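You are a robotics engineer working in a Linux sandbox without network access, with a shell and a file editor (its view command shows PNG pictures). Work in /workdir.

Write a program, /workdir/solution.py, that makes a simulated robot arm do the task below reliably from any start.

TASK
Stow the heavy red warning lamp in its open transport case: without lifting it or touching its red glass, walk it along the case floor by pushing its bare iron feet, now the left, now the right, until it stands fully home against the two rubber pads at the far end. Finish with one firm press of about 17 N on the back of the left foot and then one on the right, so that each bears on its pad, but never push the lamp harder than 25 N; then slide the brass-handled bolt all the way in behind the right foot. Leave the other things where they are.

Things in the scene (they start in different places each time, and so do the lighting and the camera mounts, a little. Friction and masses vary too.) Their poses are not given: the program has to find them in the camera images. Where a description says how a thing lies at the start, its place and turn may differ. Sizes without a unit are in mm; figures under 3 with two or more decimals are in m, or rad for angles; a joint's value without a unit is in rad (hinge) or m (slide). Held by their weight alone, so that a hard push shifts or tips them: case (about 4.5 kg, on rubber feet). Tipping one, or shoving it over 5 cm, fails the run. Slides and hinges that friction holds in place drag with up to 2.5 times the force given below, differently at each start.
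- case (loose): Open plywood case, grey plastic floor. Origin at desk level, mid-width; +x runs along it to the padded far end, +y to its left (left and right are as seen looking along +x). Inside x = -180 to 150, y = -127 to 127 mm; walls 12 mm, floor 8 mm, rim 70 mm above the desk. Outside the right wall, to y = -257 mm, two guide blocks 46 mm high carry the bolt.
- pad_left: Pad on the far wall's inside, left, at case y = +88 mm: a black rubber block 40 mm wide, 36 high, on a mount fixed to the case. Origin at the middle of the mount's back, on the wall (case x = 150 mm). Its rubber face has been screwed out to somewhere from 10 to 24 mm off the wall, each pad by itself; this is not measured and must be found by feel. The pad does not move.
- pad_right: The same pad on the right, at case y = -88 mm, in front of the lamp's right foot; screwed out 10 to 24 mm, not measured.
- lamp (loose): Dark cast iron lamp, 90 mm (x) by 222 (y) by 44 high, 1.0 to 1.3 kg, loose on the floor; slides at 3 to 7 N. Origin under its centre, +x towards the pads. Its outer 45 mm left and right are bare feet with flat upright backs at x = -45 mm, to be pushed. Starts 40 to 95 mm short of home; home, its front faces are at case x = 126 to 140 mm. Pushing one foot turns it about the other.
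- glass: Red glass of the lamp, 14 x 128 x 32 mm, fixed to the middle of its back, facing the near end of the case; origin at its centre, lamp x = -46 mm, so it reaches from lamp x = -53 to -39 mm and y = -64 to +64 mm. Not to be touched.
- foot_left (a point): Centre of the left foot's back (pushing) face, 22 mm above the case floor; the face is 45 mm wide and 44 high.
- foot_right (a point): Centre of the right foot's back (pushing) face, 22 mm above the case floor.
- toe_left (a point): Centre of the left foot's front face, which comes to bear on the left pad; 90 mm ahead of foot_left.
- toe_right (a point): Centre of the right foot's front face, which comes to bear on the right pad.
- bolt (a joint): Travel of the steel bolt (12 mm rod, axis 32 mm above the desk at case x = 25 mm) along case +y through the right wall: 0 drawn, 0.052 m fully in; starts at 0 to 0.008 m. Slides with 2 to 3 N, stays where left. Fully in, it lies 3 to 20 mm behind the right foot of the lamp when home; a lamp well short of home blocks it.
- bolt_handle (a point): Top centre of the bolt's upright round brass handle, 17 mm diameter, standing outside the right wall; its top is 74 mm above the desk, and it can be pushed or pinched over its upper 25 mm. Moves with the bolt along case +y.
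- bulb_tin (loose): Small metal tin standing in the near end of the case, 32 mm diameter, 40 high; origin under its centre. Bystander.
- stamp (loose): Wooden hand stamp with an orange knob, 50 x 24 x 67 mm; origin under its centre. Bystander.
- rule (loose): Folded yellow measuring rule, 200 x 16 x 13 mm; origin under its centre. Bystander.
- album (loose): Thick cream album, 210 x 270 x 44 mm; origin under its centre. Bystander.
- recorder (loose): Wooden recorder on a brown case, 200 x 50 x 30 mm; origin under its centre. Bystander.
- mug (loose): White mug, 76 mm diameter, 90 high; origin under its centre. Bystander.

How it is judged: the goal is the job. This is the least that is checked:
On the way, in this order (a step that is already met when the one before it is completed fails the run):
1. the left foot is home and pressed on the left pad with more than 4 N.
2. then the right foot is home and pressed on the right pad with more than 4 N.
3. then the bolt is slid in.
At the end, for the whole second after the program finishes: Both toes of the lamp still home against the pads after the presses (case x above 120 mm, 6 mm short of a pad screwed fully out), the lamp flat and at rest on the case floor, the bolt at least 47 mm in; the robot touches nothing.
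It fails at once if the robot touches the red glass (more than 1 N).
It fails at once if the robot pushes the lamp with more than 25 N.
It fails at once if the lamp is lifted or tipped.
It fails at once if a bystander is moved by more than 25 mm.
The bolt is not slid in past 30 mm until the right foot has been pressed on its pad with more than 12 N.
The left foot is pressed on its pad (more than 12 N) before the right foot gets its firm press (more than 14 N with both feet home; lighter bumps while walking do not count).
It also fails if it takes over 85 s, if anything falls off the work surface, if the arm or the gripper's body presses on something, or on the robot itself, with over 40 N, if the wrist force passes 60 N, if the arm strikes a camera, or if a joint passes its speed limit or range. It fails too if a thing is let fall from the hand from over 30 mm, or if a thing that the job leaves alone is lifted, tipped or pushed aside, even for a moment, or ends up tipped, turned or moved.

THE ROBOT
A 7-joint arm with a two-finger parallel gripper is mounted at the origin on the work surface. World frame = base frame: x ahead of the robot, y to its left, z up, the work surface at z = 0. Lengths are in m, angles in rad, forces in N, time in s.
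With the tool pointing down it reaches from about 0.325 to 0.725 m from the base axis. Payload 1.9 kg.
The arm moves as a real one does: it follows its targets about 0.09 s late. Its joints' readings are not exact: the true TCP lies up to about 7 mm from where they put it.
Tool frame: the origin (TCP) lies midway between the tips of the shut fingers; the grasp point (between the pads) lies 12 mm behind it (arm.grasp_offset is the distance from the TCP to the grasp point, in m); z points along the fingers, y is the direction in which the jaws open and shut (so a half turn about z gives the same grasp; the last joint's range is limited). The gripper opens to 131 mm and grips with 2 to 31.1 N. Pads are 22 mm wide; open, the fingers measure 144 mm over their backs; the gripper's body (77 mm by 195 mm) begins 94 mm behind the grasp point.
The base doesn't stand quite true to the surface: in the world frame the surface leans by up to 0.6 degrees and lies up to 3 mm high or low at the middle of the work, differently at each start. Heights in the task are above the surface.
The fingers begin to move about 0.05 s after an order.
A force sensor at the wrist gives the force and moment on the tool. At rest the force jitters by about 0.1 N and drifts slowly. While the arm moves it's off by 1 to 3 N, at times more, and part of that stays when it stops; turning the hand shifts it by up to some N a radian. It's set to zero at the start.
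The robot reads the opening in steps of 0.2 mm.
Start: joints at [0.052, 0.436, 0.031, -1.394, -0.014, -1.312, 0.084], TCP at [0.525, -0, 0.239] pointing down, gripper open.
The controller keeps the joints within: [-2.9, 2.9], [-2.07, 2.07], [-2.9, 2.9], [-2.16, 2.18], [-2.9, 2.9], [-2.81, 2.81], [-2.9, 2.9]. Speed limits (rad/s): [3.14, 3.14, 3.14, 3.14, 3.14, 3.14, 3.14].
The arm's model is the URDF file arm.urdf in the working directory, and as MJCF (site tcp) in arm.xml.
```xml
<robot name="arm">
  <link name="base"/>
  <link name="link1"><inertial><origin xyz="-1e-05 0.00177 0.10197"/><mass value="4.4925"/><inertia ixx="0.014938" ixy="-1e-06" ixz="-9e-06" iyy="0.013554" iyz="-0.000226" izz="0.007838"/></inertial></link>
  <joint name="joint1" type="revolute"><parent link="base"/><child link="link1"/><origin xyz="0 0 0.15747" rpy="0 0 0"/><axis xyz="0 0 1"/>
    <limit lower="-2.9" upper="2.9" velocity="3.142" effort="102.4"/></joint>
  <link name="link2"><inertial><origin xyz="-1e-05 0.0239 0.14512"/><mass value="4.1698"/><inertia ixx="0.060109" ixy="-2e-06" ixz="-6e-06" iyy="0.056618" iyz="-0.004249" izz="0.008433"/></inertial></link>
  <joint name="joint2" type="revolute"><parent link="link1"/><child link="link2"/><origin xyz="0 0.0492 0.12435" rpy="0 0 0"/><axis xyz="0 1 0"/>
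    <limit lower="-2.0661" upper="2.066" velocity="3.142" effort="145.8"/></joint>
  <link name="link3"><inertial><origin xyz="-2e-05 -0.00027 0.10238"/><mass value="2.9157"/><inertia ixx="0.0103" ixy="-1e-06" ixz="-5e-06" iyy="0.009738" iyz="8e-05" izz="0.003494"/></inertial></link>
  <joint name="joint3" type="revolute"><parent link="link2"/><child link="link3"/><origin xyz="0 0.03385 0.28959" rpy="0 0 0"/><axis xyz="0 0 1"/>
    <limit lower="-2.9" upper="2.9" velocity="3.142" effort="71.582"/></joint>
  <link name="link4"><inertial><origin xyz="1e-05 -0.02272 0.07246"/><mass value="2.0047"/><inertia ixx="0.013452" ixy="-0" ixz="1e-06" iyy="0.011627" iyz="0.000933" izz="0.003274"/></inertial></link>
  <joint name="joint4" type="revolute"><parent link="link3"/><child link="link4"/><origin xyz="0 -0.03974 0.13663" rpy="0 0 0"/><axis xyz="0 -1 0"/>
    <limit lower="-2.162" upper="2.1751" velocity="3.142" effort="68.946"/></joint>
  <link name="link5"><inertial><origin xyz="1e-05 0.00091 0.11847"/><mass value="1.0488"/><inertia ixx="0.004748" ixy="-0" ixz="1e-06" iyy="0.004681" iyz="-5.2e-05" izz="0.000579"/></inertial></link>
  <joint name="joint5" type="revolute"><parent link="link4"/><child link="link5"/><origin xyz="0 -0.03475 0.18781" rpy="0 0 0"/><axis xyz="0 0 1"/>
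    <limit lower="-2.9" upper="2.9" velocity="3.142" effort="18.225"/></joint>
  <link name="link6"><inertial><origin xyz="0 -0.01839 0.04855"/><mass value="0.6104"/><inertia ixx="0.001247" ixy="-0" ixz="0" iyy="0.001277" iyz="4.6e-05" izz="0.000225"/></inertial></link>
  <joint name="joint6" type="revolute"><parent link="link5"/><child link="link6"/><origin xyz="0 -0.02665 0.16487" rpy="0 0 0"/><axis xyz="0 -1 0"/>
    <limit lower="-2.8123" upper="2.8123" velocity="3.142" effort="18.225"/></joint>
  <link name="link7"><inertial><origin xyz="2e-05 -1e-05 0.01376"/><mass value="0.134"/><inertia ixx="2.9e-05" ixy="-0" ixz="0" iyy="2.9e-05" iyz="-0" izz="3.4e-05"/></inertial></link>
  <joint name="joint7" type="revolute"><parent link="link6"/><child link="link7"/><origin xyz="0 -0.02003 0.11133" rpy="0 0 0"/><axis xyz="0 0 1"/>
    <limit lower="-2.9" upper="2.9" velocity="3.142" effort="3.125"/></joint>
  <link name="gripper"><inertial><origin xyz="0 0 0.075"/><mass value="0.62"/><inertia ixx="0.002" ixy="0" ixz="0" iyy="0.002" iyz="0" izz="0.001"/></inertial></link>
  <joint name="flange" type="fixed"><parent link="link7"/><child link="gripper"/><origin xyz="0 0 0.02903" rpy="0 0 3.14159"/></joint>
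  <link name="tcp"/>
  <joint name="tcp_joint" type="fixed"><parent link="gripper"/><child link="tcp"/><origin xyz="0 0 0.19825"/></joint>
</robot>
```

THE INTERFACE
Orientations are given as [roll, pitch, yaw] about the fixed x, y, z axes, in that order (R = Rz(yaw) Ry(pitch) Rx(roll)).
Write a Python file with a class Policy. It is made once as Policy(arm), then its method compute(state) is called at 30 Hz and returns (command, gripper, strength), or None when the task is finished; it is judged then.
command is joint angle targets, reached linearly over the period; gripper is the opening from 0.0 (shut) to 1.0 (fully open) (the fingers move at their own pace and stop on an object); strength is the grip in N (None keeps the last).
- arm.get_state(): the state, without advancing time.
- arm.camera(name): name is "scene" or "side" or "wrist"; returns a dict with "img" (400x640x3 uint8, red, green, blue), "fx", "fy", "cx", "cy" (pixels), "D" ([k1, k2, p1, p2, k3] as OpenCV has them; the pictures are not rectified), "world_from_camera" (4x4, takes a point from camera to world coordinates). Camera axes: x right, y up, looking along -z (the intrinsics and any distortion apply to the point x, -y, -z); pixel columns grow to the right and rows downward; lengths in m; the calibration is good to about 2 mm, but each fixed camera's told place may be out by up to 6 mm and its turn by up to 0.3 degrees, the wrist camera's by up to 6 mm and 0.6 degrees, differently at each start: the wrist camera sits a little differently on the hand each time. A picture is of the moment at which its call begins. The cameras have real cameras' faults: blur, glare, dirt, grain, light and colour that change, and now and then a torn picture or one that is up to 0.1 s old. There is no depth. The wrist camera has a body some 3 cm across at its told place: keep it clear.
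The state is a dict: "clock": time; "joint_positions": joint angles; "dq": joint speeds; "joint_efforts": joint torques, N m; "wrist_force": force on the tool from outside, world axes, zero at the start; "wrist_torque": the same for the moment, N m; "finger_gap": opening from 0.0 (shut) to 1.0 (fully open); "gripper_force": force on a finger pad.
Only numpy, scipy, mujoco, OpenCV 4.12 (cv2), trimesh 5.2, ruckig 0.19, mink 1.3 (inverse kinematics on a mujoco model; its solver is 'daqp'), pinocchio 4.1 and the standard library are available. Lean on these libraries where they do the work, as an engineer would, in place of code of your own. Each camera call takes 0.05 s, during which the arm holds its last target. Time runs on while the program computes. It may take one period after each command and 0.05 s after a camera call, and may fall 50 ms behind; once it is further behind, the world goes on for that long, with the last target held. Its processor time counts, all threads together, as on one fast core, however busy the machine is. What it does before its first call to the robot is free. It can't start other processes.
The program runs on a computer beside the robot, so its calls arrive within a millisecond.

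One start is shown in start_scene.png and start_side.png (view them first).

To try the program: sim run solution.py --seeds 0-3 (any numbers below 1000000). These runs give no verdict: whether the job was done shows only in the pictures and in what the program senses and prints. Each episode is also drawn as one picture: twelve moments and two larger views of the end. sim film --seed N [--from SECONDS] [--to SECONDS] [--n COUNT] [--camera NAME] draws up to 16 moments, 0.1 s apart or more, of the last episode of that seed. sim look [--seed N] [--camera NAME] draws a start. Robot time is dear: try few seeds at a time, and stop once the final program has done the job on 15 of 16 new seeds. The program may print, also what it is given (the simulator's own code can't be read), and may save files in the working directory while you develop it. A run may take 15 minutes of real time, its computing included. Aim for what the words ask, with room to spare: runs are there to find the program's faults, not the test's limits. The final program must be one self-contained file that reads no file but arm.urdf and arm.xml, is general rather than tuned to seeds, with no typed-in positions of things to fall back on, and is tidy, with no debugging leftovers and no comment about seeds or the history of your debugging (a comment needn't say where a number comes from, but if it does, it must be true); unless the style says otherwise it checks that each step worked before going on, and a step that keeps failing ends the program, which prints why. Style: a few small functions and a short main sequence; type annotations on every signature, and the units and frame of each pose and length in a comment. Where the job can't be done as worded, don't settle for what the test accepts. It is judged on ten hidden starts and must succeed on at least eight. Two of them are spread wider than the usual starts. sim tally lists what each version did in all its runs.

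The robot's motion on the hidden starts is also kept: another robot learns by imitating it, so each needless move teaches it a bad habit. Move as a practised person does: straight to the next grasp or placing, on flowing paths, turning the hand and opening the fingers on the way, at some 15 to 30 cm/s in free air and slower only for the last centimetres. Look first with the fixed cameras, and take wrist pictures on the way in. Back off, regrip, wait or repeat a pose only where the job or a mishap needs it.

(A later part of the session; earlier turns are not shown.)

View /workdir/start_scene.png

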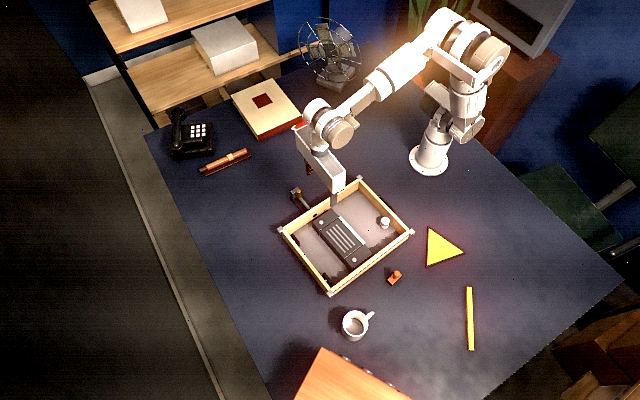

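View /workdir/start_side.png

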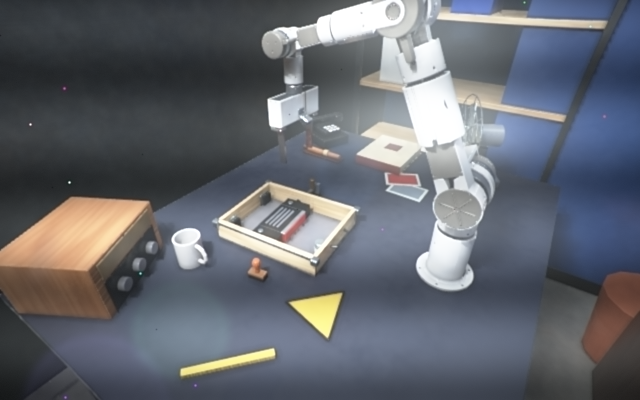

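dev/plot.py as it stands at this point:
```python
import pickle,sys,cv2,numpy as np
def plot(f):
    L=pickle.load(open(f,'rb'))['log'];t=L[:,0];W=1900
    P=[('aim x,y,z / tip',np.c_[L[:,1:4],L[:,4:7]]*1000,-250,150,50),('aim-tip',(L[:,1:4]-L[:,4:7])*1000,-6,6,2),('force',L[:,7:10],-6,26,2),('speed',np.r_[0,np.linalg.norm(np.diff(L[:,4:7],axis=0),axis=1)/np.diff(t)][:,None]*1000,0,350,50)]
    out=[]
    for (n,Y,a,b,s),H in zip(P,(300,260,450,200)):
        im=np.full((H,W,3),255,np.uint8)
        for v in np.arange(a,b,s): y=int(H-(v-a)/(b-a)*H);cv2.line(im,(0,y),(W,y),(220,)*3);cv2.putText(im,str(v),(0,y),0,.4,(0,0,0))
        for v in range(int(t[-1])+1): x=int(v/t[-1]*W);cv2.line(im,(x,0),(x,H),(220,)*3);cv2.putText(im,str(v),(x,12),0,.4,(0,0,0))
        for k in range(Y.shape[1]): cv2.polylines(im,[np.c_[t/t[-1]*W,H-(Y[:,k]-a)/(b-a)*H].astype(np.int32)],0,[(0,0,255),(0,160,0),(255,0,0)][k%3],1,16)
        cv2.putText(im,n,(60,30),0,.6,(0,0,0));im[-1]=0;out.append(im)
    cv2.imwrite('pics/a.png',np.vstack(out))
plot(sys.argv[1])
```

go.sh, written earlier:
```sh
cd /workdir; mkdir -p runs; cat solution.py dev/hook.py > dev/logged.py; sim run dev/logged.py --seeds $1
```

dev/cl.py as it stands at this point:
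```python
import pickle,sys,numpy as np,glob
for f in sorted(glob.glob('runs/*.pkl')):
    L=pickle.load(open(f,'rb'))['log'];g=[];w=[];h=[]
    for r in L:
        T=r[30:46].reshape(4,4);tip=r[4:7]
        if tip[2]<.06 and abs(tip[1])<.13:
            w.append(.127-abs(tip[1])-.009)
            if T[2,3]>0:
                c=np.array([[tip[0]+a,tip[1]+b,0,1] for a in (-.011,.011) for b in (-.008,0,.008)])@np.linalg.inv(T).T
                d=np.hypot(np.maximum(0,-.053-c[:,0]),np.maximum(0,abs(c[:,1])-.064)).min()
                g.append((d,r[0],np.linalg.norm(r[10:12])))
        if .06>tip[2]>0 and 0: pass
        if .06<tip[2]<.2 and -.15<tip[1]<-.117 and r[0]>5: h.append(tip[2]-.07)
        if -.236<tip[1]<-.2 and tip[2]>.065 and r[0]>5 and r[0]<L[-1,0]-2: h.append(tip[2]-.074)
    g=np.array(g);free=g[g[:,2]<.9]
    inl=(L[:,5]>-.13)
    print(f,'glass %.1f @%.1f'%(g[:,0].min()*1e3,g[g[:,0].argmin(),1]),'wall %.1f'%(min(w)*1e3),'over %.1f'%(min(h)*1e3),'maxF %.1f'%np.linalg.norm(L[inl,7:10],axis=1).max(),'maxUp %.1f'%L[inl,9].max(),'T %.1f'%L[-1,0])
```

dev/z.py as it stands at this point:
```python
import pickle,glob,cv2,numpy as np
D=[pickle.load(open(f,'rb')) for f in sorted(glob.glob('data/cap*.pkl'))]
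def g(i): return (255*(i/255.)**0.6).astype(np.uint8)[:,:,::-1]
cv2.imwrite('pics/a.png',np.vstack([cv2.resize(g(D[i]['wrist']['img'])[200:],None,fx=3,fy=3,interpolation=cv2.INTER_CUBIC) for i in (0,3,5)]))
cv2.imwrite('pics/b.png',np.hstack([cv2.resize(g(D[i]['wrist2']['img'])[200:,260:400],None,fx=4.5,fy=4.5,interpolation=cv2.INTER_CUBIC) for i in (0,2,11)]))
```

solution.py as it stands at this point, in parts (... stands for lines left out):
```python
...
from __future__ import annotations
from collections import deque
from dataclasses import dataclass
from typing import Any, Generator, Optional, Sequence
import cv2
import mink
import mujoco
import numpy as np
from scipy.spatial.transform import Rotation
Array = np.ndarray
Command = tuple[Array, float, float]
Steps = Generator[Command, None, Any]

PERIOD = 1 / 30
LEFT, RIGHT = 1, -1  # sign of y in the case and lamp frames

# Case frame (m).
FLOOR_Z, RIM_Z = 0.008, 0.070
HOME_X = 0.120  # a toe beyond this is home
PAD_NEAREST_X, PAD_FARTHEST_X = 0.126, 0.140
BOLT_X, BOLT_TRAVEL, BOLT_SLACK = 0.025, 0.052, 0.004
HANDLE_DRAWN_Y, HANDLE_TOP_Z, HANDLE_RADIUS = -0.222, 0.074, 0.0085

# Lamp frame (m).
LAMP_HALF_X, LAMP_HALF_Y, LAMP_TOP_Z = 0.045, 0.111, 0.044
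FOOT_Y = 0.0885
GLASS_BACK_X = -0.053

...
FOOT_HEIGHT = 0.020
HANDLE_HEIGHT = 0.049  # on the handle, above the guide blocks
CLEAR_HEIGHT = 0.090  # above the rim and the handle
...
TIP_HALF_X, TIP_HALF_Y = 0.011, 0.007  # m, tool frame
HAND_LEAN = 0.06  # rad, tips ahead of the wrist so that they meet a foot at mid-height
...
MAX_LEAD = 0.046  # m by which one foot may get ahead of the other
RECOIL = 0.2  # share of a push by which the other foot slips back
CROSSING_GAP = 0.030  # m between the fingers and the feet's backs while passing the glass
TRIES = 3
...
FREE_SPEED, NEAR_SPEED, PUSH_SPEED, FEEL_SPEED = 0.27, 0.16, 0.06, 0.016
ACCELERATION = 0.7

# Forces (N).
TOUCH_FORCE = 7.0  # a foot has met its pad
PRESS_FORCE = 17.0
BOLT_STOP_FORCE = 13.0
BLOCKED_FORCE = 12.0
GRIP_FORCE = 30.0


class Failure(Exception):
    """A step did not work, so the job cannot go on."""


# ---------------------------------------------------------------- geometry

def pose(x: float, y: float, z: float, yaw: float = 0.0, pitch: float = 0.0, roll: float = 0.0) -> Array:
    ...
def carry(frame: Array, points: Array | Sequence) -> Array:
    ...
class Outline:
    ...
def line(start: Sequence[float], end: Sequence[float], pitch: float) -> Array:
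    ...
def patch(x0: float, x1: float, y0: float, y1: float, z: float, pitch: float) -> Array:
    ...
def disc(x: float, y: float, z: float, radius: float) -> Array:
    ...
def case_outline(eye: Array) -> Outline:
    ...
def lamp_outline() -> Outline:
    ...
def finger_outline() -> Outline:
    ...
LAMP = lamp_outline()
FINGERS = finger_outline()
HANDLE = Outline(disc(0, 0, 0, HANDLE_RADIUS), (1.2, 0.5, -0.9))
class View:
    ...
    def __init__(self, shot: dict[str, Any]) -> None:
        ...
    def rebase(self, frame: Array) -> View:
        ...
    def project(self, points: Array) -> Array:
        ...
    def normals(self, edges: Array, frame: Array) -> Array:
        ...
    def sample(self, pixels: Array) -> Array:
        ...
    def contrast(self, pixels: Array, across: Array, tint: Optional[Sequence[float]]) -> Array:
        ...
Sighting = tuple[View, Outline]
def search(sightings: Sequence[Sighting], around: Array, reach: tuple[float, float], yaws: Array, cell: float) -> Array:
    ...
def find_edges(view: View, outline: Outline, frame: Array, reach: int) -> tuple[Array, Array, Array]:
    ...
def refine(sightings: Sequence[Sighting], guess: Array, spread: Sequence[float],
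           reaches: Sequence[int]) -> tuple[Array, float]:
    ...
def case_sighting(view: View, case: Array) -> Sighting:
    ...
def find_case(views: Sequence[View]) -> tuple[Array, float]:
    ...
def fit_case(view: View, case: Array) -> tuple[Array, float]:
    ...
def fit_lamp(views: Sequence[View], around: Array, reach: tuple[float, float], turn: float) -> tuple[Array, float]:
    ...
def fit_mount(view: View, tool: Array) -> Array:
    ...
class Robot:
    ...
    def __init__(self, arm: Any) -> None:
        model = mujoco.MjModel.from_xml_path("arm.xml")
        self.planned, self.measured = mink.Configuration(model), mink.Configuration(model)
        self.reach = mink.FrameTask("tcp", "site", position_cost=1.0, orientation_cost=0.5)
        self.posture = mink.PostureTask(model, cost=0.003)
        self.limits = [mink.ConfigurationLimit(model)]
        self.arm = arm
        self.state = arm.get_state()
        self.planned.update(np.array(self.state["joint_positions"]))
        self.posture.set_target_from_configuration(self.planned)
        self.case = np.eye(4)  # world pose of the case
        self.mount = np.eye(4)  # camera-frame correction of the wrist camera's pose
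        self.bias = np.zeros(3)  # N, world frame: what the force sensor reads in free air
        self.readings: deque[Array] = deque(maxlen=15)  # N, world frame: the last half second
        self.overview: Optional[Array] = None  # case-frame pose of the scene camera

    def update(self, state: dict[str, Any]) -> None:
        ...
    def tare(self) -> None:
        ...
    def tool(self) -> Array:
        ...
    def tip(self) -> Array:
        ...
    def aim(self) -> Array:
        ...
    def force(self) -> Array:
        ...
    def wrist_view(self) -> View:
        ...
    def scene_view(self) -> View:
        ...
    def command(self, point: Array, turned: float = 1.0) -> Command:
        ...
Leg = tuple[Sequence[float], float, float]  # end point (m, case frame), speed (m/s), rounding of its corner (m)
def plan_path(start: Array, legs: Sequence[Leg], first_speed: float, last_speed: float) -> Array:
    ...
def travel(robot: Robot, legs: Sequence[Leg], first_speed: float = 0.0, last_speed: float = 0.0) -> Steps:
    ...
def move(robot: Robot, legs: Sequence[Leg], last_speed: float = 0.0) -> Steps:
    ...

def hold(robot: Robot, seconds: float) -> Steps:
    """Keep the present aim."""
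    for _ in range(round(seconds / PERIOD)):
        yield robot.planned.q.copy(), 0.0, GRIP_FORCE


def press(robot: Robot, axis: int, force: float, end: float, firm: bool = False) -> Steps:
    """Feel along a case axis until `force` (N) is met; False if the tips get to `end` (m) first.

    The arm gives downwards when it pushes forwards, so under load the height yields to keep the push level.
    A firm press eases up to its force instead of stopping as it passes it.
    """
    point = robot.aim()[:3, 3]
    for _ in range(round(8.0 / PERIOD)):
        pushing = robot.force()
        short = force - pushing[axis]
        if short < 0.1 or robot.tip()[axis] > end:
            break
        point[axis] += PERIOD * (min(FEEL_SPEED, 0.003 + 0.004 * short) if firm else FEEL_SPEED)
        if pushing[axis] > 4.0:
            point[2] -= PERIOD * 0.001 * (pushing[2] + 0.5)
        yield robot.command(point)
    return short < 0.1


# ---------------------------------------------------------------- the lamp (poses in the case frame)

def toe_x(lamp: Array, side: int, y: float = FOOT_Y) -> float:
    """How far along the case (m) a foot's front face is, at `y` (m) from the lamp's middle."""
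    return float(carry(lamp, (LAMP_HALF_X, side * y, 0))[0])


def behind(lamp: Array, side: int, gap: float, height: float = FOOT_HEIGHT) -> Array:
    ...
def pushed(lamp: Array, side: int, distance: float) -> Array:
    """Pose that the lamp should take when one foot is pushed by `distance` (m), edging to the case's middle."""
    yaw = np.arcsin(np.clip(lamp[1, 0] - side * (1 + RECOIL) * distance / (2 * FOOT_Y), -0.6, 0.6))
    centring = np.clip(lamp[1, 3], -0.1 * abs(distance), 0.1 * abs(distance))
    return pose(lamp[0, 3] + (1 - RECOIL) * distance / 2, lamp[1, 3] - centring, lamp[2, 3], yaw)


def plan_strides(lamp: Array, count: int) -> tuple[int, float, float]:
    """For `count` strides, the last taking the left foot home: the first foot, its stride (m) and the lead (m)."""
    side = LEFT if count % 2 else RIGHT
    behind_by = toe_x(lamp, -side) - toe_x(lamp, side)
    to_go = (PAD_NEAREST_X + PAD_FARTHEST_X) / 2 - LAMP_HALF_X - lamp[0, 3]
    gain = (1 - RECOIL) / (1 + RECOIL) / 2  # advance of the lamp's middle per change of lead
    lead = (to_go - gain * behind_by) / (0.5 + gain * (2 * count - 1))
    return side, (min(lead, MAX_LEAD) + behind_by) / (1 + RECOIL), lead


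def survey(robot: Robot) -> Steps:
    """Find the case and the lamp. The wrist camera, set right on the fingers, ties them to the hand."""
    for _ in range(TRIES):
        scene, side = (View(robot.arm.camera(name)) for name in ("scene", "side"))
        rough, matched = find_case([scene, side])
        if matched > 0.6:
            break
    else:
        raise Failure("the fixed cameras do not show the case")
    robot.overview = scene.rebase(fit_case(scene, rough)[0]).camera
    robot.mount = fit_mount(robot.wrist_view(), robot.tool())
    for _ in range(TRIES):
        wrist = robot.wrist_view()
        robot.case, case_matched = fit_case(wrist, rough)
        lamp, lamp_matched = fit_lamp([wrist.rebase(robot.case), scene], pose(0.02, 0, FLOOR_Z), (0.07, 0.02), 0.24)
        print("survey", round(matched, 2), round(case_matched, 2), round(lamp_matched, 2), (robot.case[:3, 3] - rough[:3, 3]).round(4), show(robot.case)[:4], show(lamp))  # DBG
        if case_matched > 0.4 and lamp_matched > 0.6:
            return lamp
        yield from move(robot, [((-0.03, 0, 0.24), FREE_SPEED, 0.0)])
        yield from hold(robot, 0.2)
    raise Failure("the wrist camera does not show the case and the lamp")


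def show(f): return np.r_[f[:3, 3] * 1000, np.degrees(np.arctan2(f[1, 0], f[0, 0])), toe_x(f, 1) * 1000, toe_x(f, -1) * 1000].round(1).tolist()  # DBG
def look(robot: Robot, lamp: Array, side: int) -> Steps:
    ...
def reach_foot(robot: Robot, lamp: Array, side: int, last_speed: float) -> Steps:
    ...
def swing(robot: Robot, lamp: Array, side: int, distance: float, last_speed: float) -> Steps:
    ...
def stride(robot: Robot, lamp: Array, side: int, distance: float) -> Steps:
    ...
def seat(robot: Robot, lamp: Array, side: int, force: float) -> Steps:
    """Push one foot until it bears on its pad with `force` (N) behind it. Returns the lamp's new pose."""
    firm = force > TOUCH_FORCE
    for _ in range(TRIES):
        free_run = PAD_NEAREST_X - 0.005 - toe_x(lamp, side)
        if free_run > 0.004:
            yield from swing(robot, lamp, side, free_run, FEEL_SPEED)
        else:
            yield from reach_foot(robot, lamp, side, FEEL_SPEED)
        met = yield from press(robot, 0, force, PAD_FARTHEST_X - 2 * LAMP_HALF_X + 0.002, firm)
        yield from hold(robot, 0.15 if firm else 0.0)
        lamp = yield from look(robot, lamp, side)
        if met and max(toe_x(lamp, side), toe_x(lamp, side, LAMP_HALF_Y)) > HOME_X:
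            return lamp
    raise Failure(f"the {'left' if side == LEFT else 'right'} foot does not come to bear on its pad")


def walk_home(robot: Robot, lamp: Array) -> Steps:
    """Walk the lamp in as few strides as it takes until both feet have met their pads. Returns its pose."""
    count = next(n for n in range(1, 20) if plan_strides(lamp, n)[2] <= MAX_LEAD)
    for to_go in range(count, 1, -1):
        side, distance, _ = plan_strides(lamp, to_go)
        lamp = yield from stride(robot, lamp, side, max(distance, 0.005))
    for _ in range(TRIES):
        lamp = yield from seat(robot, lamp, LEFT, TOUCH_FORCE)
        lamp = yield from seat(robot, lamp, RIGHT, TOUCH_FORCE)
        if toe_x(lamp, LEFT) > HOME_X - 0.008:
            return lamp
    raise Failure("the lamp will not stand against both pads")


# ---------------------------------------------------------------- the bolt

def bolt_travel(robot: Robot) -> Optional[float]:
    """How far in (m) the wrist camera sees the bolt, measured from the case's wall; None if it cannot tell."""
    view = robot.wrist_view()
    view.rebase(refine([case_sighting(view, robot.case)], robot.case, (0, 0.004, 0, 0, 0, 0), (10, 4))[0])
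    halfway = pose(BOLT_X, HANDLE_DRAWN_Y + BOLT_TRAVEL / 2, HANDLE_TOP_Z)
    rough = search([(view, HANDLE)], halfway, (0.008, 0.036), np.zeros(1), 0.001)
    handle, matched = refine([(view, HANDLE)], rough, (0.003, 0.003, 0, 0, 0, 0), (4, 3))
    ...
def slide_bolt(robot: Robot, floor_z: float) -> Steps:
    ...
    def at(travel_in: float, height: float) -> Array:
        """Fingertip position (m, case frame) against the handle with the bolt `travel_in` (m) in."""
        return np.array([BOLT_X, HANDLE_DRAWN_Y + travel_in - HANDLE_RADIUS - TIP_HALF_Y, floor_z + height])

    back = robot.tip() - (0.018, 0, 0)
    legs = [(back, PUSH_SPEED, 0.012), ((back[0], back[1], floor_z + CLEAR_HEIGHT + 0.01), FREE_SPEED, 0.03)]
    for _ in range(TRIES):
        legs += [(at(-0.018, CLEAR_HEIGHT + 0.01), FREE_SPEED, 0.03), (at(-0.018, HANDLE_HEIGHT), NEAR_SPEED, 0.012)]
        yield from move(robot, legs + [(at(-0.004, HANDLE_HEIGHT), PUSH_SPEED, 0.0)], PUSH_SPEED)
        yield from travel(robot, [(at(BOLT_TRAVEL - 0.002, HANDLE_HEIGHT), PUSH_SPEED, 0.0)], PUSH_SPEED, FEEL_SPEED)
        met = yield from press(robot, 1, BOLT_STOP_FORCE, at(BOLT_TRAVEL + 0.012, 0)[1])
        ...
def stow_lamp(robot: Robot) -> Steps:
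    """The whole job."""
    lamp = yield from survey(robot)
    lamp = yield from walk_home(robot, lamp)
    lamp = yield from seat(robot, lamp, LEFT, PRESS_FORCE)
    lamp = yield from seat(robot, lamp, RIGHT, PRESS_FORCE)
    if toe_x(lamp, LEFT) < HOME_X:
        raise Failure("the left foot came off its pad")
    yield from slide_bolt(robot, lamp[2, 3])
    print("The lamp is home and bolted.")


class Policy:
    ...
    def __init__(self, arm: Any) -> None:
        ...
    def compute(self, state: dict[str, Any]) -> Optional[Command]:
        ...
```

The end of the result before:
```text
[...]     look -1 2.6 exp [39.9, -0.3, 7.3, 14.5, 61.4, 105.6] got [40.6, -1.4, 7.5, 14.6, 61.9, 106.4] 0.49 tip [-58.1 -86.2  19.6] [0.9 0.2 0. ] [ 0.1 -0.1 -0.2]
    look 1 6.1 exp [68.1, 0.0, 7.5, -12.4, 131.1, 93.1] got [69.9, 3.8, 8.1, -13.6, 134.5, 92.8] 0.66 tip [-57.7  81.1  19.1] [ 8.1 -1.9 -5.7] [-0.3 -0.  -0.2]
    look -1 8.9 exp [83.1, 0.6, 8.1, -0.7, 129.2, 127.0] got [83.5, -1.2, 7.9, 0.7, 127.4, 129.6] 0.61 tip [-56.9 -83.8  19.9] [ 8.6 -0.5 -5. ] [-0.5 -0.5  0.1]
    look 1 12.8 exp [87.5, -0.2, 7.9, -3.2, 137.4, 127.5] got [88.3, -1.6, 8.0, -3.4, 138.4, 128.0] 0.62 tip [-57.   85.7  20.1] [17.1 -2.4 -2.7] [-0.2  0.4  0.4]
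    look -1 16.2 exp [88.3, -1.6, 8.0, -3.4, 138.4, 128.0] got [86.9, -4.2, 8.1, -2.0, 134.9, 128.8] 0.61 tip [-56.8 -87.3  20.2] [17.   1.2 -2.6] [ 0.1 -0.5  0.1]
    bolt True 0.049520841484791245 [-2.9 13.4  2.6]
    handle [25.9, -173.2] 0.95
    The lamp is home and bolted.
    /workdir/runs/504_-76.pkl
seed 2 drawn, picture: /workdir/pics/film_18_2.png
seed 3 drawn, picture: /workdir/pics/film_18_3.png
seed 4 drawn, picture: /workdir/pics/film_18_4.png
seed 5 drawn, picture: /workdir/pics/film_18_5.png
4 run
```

```bash
cd /workdir; python - <<'E'
s=open('solution.py').read()
def rep(a,b):
    global s
    assert s.count(a)==1,a
    s=s.replace(a,b)
rep("= -0.222, 0.074","= -0.225, 0.074")
rep("BLOCKED_FORCE = 12.0","BLOCKED_FORCE = 9.0")
rep("orientation_cost=0.5","orientation_cost=0.05")
rep("cost=0.003","cost=0.001")
rep("PAD_NEAREST_X, PAD_FARTHEST_X = 0.126, 0.140\n","PAD_NEAREST_X, PAD_FARTHEST_X, PAD_INNER_Y = 0.126, 0.140, 0.068\n")
rep("GRIP_FORCE = 30.0\n","GRIP_FORCE = 30.0\nYIELD_RATE = np.array([0.001, 0.004, 0.001])  # m/s per N of unwanted force, along the case's axes\n")
a=s.index("def press(");b=s.index("# ---------------------------------------------------------------- the lamp")
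s=s[:a]+'''def press(robot: Robot, direction: Sequence[float], force: float, end: float, firm: bool = False) -> Steps:
    """Feel along the case axis nearest `direction` until `force` (N) is met; False if the tips get to `end` (m).

    The loaded arm gives sideways and downwards, so the aim yields to keep the force along `direction`.
    A firm press eases up to its force instead of stopping as it passes it.
    """
    axis = int(np.argmax(direction))
    point = robot.aim()[:3, 3]
    for _ in range(round(6.0 / PERIOD)):
        pushing = robot.force()
        short = force - pushing[axis]
        if short < 0.1 or robot.tip()[axis] > end:
            break
        point[axis] += PERIOD * (min(FEEL_SPEED, 0.003 + 0.004 * short) if firm else FEEL_SPEED)
        if pushing[axis] > 4.5:
            point -= PERIOD * YIELD_RATE * (pushing - pushing[axis] * np.array(direction) / direction[axis])
        yield robot.command(point)
    return short < 0.1


'''+s[b:]
rep('''def plan_strides(''','''def press_direction(lamp: Array, side: int) -> tuple[float, float, float]:
    """Direction (case frame) of a press on a foot.

    A foot that ends up behind the other bears on its pad's inner edge. The press is slanted towards that
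    edge, since a straight one would lever the other foot off its pad.
    """
    share = np.clip((toe_x(lamp, -side) - toe_x(lamp, side)) / 0.003, 0.0, 1.0)
    return 1.0, share * (side * PAD_INNER_Y - behind(lamp, side, 0)[1]) / (2 * LAMP_HALF_X), 0.0


def plan_strides(''')
rep("PAD_NEAREST_X - 0.005 -","SAFE_X -")
rep("HOME_X = 0.120  # a toe beyond this is home\n","HOME_X = 0.120  # a toe beyond this is home\nSAFE_X = 0.119  # a toe short of this cannot be on its pad\n")
rep('''        met = yield from press(robot, 0, force, PAD_FARTHEST_X - 2 * LAMP_HALF_X + 0.002, firm)
''','''        direction = press_direction(lamp, side) if firm and side == RIGHT else (1.0, 0.0, 0.0)
        met = yield from press(robot, direction, force, PAD_FARTHEST_X - 2 * LAMP_HALF_X, firm)
''')
rep("press(robot, 1, BOLT","press(robot, (0.0, 1.0, 0.0), BOLT")
rep("max(distance, 0.005))","max(min(distance, SAFE_X - toe_x(lamp, side)), 0.005))")
a=s.index("    for _ in range(TRIES):\n        lamp = yield from seat(robot, lamp, LEFT, TOUCH");b=s.index("# ---------------------------------------------------------------- the bolt")
s=s[:a]+'''    lamp = yield from seat(robot, lamp, LEFT, TOUCH_FORCE)
    return (yield from seat(robot, lamp, RIGHT, TOUCH_FORCE))


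def press_home(robot: Robot, lamp: Array) -> Steps:
    """The two firm presses, left then right, which must leave both feet on their pads. Returns the lamp's pose."""
    for _ in range(TRIES):
        lamp = yield from seat(robot, lamp, LEFT, PRESS_FORCE)
        left_pad_x = toe_x(lamp, LEFT)
        lamp = yield from seat(robot, lamp, RIGHT, PRESS_FORCE)
        if toe_x(lamp, LEFT) > max(HOME_X, left_pad_x - 0.005):
            return lamp
    raise Failure("the left foot keeps coming off its pad")


'''+s[b:]
a=s.index("    lamp = yield from seat(robot, lamp, LEFT, PRESS_FORCE)\n    lamp = yield");b=s.index("    yield from slide_bolt")
s=s[:a]+"    lamp = yield from press_home(robot, lamp)\n"+s[b:]
open('solution.py','w').write(s)
s=open('dev/hook.py').read()
s=s.replace(".ravel()]",".ravel(),st['finger_gap']]")
open('dev/hook.py','w').write(s)
E
cat > dev/ik.py <<'E'
import sys,pickle,glob;sys.path.insert(0,'.')
from solution import *
d=pickle.load(open(sorted(glob.glob('data/cap*'))[0],'rb'))
class A:
    def get_state(s): return d['state']
for x in (.38,.42,.46,.62,.68):
  for y in (-.2,0,.25):
    for yaw in (-.5,.5):
        r=Robot(A());r.case=pose(x,y,0,yaw);Q=[];tilt=0
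        try:
            for c in travel(r,[((-.09,.09,.11),.27,.06),((-.09,.09,.028),.2,0)]): Q.append(c[0])
            for c in travel(r,[((-.1,-.09,.028),.27,.02),((.05,.09,.028),.27,.02),((.05,-.09,.11),.27,.02),((.025,-.26,.11),.27,.02),((.025,-.26,.056),.27,.02)]): Q.append(c[0]);tilt=max(tilt,np.abs(r.aim()[:3,:3]-pose(0,0,0,0,-HAND_LEAN,np.pi)[:3,:3]).max())
            print(x,y,yaw,'ok tilt %.3f'%tilt,'dq %.2f'%(np.abs(np.diff(Q,axis=0)).max()*30),np.abs(Q).max(0).round(2))
        except Failure as e: print(x,y,yaw,e,len(Q))
E
python dev/ik.py; python dev/cl.py
cat > dev/tips.py <<'E'
import sys,pickle,glob;sys.path.insert(0,'.')
from solution import *
out=[]
for f in sorted(glob.glob('runs/*.pkl')):
    d=pickle.load(open(f,'rb'));n,st,c=[s for s in d['shots'] if s[0]=='wrist'][-1]
    class A:
        def get_state(s): return st
    r=Robot(A());v=View(c);v.camera=v.camera@d['mount']
    im=cv2.resize((255*(c['img'][200:300,280:360,::-1]/255)**.6).astype(np.uint8),None,fx=3,fy=3,interpolation=2)
    for u in v.project(carry(r.tool(),[(.011,-.0065,0),(.011,0,0),(.011,.0065,0)])): cv2.circle(im,tuple(((u-(280,200)+.5)*3).astype(int).tolist()),2,(0,255,0),-1)
    out.append(im)
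out+=[out[0]*0]*(-len(out)%8)
cv2.imwrite('pics/b.png',np.vstack([np.hstack(out[i:i+8]) for i in range(0,len(out),8)]))
E
bash dev/go.sh 5-8; python dev/tips.py; python dev/plot.py runs/504_-76.pkl; python - <<'E'
import pickle,numpy as np
L=pickle.load(open('/workdir/runs/504_-76.pkl','rb'))['log'];print(L[:50:3][:,[0,6,-1]].round(3))
E
```

View /workdir/pics/b.png

View /workdir/pics/a.png

```text
0.38 -0.2 -0.5 ok tilt 0.045 dq 1.18 [0.88 0.65 0.4  2.16 0.39 1.31 0.55]
0.38 -0.2 0.5 ok tilt 0.056 dq 2.39 [0.77 0.88 0.61 2.16 0.7  1.31 1.67]
0.38 0 -0.5 ok tilt 0.121 dq 2.72 [0.86 0.88 1.05 2.16 1.09 1.31 0.86]
0.38 0 0.5 the case is out of the arm's reach 50
0.38 0.25 -0.5 ok tilt 0.054 dq 2.48 [1.11 0.77 1.08 2.16 1.   1.31 1.35]
0.38 0.25 0.5 ok tilt 0.047 dq 1.26 [0.96 0.63 0.21 2.16 0.16 1.31 0.58]
0.42 -0.2 -0.5 ok tilt 0.028 dq 0.86 [0.82 0.7  0.22 2.14 0.18 1.31 0.48]
0.42 -0.2 0.5 ok tilt 0.048 dq 1.70 [0.73 0.96 0.28 2.16 0.35 1.31 1.27]
0.42 0 -0.5 ok tilt 0.062 dq 2.29 [0.65 0.68 0.7  2.16 0.71 1.31 0.79]
0.42 0 0.5 ok tilt 0.069 dq 3.44 [0.8  0.73 0.79 2.16 0.89 1.31 1.14]
0.42 0.25 -0.5 ok tilt 0.048 dq 1.35 [1.02 0.81 0.6  2.16 0.43 1.31 1.29]
0.42 0.25 0.5 ok tilt 0.031 dq 0.76 [0.84 0.67 0.18 2.14 0.11 1.31 0.5 ]
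0.46 -0.2 -0.5 ok tilt 0.025 dq 0.78 [0.78 0.75 0.2  2.04 0.16 1.31 0.4 ]
0.46 -0.2 0.5 ok tilt 0.040 dq 1.12 [0.7  1.05 0.29 2.16 0.21 1.39 1.01]
0.46 0 -0.5 ok tilt 0.037 dq 1.36 [0.58 0.73 0.36 2.16 0.32 1.31 0.76]
0.46 0 0.5 ok tilt 0.044 dq 2.24 [0.49 0.81 0.37 2.16 0.42 1.31 0.72]
0.46 0.25 -0.5 ok tilt 0.043 dq 0.92 [0.93 0.87 0.26 2.15 0.19 1.31 1.25]
0.46 0.25 0.5 ok tilt 0.027 dq 0.70 [0.75 0.73 0.18 2.04 0.13 1.31 0.42]
0.62 -0.2 -0.5 ok tilt 0.012 dq 0.97 [0.66 1.04 0.12 1.62 0.1  1.31 0.4 ]
0.62 -0.2 0.5 the case is out of the arm's reach 138
0.62 0 -0.5 ok tilt 0.019 dq 1.07 [0.36 1.01 0.17 1.75 0.13 1.31 0.75]
0.62 0 0.5 the case is out of the arm's reach 158
0.62 0.25 -0.5 ok tilt 0.022 dq 1.42 [0.66 1.18 0.16 1.68 0.17 1.34 1.17]
0.62 0.25 0.5 ok tilt 0.013 dq 0.74 [0.5  1.13 0.33 1.59 0.28 1.45 0.33]
0.68 -0.2 -0.5 ok tilt 0.022 dq 1.27 [0.63 1.2  0.17 1.43 0.19 1.34 0.44]
0.68 -0.2 0.5 the case is out of the arm's reach 129
0.68 0 -0.5 ok tilt 0.015 dq 1.33 [0.3  1.16 0.14 1.56 0.16 1.31 0.76]
0.68 0 0.5 the case is out of the arm's reach 133
0.68 0.25 -0.5 ok tilt 0.083 dq 3.47 [0.57 1.31 0.55 1.48 0.57 1.51 1.14]
0.68 0.25 0.5 the case is out of the arm's reach 165
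runs/504_-76.pkl glass 10.2 @6.5 wall 18.5 over 33.1 maxF 18.6 maxUp 1.4 T 21.4
runs/510_-44.pkl glass 10.8 @5.3 wall 19.2 over 33.0 maxF 18.3 maxUp 1.3 T 23.5
runs/512_51.pkl glass 11.2 @6.0 wall 18.7 over 34.5 maxF 18.2 maxUp 1.5 T 20.7
runs/546_16.pkl glass 11.1 @6.0 wall 18.6 over 32.9 maxF 18.0 maxUp 1.2 T 21.4
runs/551_20.pkl glass 11.3 @11.3 wall 20.0 over 32.1 maxF 17.8 maxUp 1.1 T 24.0
seed 5: ran (23.08 s, 0.05 s of it while the program computed)
  peaks (forces smoothed over 0.04 s; joint_speed as a share of its limit): {'wrist_N': 17.77, 'joint_speed': 0.21}
  printed:
    survey 1.08 0.63 1.59 [-0.0008 -0.0044 -0.0005] [503.7, -76.3, 1.6, -2.0] [28.3, -3.2, 7.3, 3.1, 68.5, 78.0]
    look -1 2.6 exp [39.9, -0.3, 7.3, 14.5, 61.4, 105.6] got [40.6, -1.0, 7.4, 14.5, 62.0, 106.4] 0.49 tip [-58.1 -86.5  19.7] [ 1.   0.1 -0.2] [ 0.1 -0.1 -0.2]
    look 1 6.2 exp [68.1, 0.0, 7.4, -12.4, 131.1, 93.0] got [70.2, 3.2, 8.0, -13.4, 134.5, 93.4] 0.68 tip [-57.6  81.2  19.1] [ 8.3 -1.3 -5.5] [-0.3 -0.  -0.2]
    look -1 9.1 exp [83.2, 0.0, 8.0, -0.7, 129.2, 127.1] got [83.9, -0.8, 8.1, 0.4, 128.3, 129.5] 0.61 tip [-56.8 -84.   19.6] [ 8.2 -0.2 -4.5] [-0.5 -0.5  0.2]
    look 1 12.9 exp [87.6, 0.0, 8.1, -3.2, 137.4, 127.6] got [88.3, -0.6, 8.0, -3.4, 138.4, 128.0] 0.67 tip [-56.9  85.6  20.3] [17.2  0.  -2.4] [-0.3  0.4  0.2]
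    look -1 16.4 exp [88.1, -0.6, 8.0, -3.6, 138.5, 127.5] got [88.3, -2.3, 8.2, -3.2, 138.2, 128.4] 0.65 tip [-56.9 -87.3  20.2] [17.1  3.2 -2. ] [ 0.1 -0.5  0.1]
    bolt True 0.05252686925953318 [-2.1 13.1  2.2]
    handle [25.9, -173.1] 0.9
    The lamp is home and bolted.
    /workdir/runs/504_-76.pkl
seed 6: ran (23.02 s, 0.05 s of it while the program computed)
  peaks (forces smoothed over 0.04 s; joint_speed as a share of its limit): {'wrist_N': 17.77, 'joint_speed': 0.26}
  printed:
    survey 1.51 0.82 1.86 [ 0.0023 -0.0056 -0.003 ] [502.8, 133.2, 3.5, -5.0] [31.1, -3.7, 7.8, 3.2, 71.1, 80.9]
    look -1 2.3 exp [41.8, -1.0, 7.8, 13.7, 64.5, 106.6] got [41.7, -1.8, 9.5, 14.0, 63.9, 106.9] 0.65 tip [-57.6 -87.   18.1] [0.9 0.3 0.7] [ 0.1 -0.1  0.2]
    look 1 6.0 exp [69.1, 0.0, 9.5, -12.8, 132.7, 93.4] got [70.7, 0.9, 9.3, -13.6, 135.3, 93.6] 0.6 tip [-57.4  82.9  19.8] [ 8.2  0.4 -3.7] [-0.2  0.6  0.5]
    look -1 8.9 exp [84.4, 0.0, 9.3, -0.2, 129.7, 129.2] got [86.0, -0.5, 9.7, 0.2, 130.7, 131.4] 0.6 tip [-56.6 -84.5  19.3] [ 8.2  0.6 -5.7] [-0.2 -0.4  0.4]
    look 1 12.5 exp [89.2, 0.0, 9.7, -2.9, 138.7, 129.7] got [89.4, -1.0, 9.4, -3.2, 139.3, 129.4] 0.63 tip [-56.6  87.   20.4] [17.1  0.2 -2.9] [-0.1  0.5  0.4]
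    look -1 16.1 exp [89.5, -0.9, 9.4, -3.1, 139.3, 129.6] got [89.8, -2.7, 9.9, -3.0, 139.4, 130.1] 0.63 tip [-56.6 -86.2  19.9] [17.1  3.3 -1.9] [-0.1 -0.5  0. ]
    bolt True 0.05474772295893193 [-1.5 13.   1.1]
    handle [24.0, -173.7] 0.6
    The lamp is home and bolted.
    /workdir/runs/503_133.pkl
seed 7: ran (25.2 s, 0.05 s of it while the program computed)
  peaks (forces smoothed over 0.04 s; joint_speed as a share of its limit): {'wrist_N': 17.63, 'joint_speed': 0.29}
  printed:
    survey 1.33 0.77 1.89 [ 0.0031 -0.0096 -0.0042] [473.0, -14.0, 4.0, 8.8] [21.7, -4.0, 7.9, 4.5, 59.7, 73.4]
    look 1 2.6 exp [36.2, -0.3, 7.9, -9.7, 95.5, 65.7] got [36.4, 2.3, 8.7, -10.6, 96.9, 64.3] 0.7 tip [-57.7  84.8  19.1] [ 0.6 -0.1  0.2] [-0.3 -0.4  0. ]
    look -1 5.1 exp [56.3, 0.0, 8.7, 8.9, 87.1, 114.4] got [56.1, -3.7, 7.6, 10.7, 83.9, 116.8] 0.74 tip [-57.7 -83.2  20.9] [ 0.7 -0.3  0.6] [-0.4 -0.3  0. ]
    look 1 8.3 exp [74.9, 0.0, 7.6, -7.6, 131.2, 107.8] got [76.1, 0.2, 8.7, -8.2, 133.3, 108.0] 0.71 tip [-57.2  83.8  18.7] [ 8.  -1.4 -5.3] [-0.6  0.2  0.1]
    look -1 11.3 exp [86.2, 0.0, 8.7, 1.6, 128.8, 133.6] got [87.7, 2.8, 8.0, 1.5, 130.4, 135.0] 0.75 tip [-56.7 -85.7  20.5] [ 8.1 -0.2 -5.2] [-0.3 -0.1  0. ]
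    look 1 14.9 exp [89.8, 2.3, 8.0, -0.5, 135.6, 133.9] got [90.9, 3.5, 9.0, -0.3, 136.4, 135.4] 0.71 tip [-56.7  86.4  19.2] [17.   0.1 -1.9] [-0.2  0.4 -0. ]
    look -1 18.4 exp [90.6, 3.5, 9.0, -0.6, 136.5, 134.7] got [90.3, 2.2, 8.0, 0.0, 135.3, 135.4] 0.75 tip [-56.7 -87.5  21.3] [17.2  1.  -2.2] [-0.5 -0.5  0.1]
    bolt True 0.053236886733947 [-2.4 13.5  2.7]
    handle [24.4, -172.9] 0.9
    The lamp is home and bolted.
    /workdir/runs/473_-14.pkl
seed 8: ran (23.18 s, 0.05 s of it while the program computed)
  peaks (forces smoothed over 0.04 s; joint_speed as a share of its limit): {'wrist_N': 17.56, 'joint_speed': 0.21}
  printed:
    survey 1.46 0.75 1.96 [-0.0014  0.0019  0.0019] [517.7, -10.6, 2.4, 9.6] [26.5, 6.1, 7.3, -1.4, 73.7, 69.3]
    look -1 2.6 exp [42.0, 2.2, 7.3, 13.7, 64.7, 106.7] got [41.3, 2.4, 6.3, 14.5, 62.7, 107.0] 0.66 tip [-57.9 -87.2  20.7] [ 0.7 -0.3  0.2] [ 0.1 -0.  -0.2]
    look 1 6.0 exp [67.0, 0.0, 6.3, -10.7, 127.7, 94.7] got [69.7, 4.7, 8.4, -11.3, 131.1, 96.5] 0.7 tip [-57.4  81.4  17.5] [ 8.1 -1.5 -4.8] [-0.1  0.3  0.1]
    look -1 9.1 exp [83.6, 1.2, 8.4, 2.3, 124.9, 132.2] got [85.2, 3.2, 6.8, 2.6, 126.1, 134.2] 0.69 tip [-56.8 -84.4  21.3] [ 8.  -0.3 -4.6] [-0.  -0.3 -0.1]
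    look 1 12.9 exp [88.5, 2.3, 6.8, -0.6, 134.4, 132.5] got [89.5, 2.5, 8.1, -0.4, 135.2, 133.9] 0.7 tip [-56.6  86.   18.9] [16.9  0.3 -2.2] [ 0.2  0.6 -0. ]
    look -1 16.4 exp [89.7, 2.4, 8.1, -0.2, 135.1, 134.3] got [90.2, 0.9, 6.6, -0.2, 135.5, 134.9] 0.68 tip [-56.6 -87.4  22.1] [17.   1.4 -2.4] [ 0.1 -0.   0.1]
    bolt True 0.05405670912792118 [-2.1 13.2  2.6]
    handle [26.7, -173.3] 0.75
    The lamp is home and bolted.
    /workdir/runs/518_-11.pkl
seed 5 drawn, picture: /workdir/pics/film_22_5.png
seed 6 drawn, picture: /workdir/pics/film_22_6.png
seed 7 drawn, picture: /workdir/pics/film_22_7.png
seed 8 drawn, picture: /workdir/pics/film_22_8.png
4 run
[[0.    0.23  1.   ]
 [0.35  0.228 0.964]
 [0.45  0.221 0.822]
 [0.55  0.218 0.661]
 [0.65  0.209 0.498]
 [0.75  0.195 0.334]
 [0.85  0.181 0.169]
 [0.95  0.167 0.031]
 [1.05  0.152 0.004]
 [1.15  0.138 0.003]
 [1.25  0.121 0.003]
 [1.35  0.102 0.003]
 [1.45  0.083 0.003]
 [1.55  0.065 0.003]
 [1.65  0.048 0.003]
 [1.75  0.035 0.003]
 [1.85  0.028 0.003]]
```

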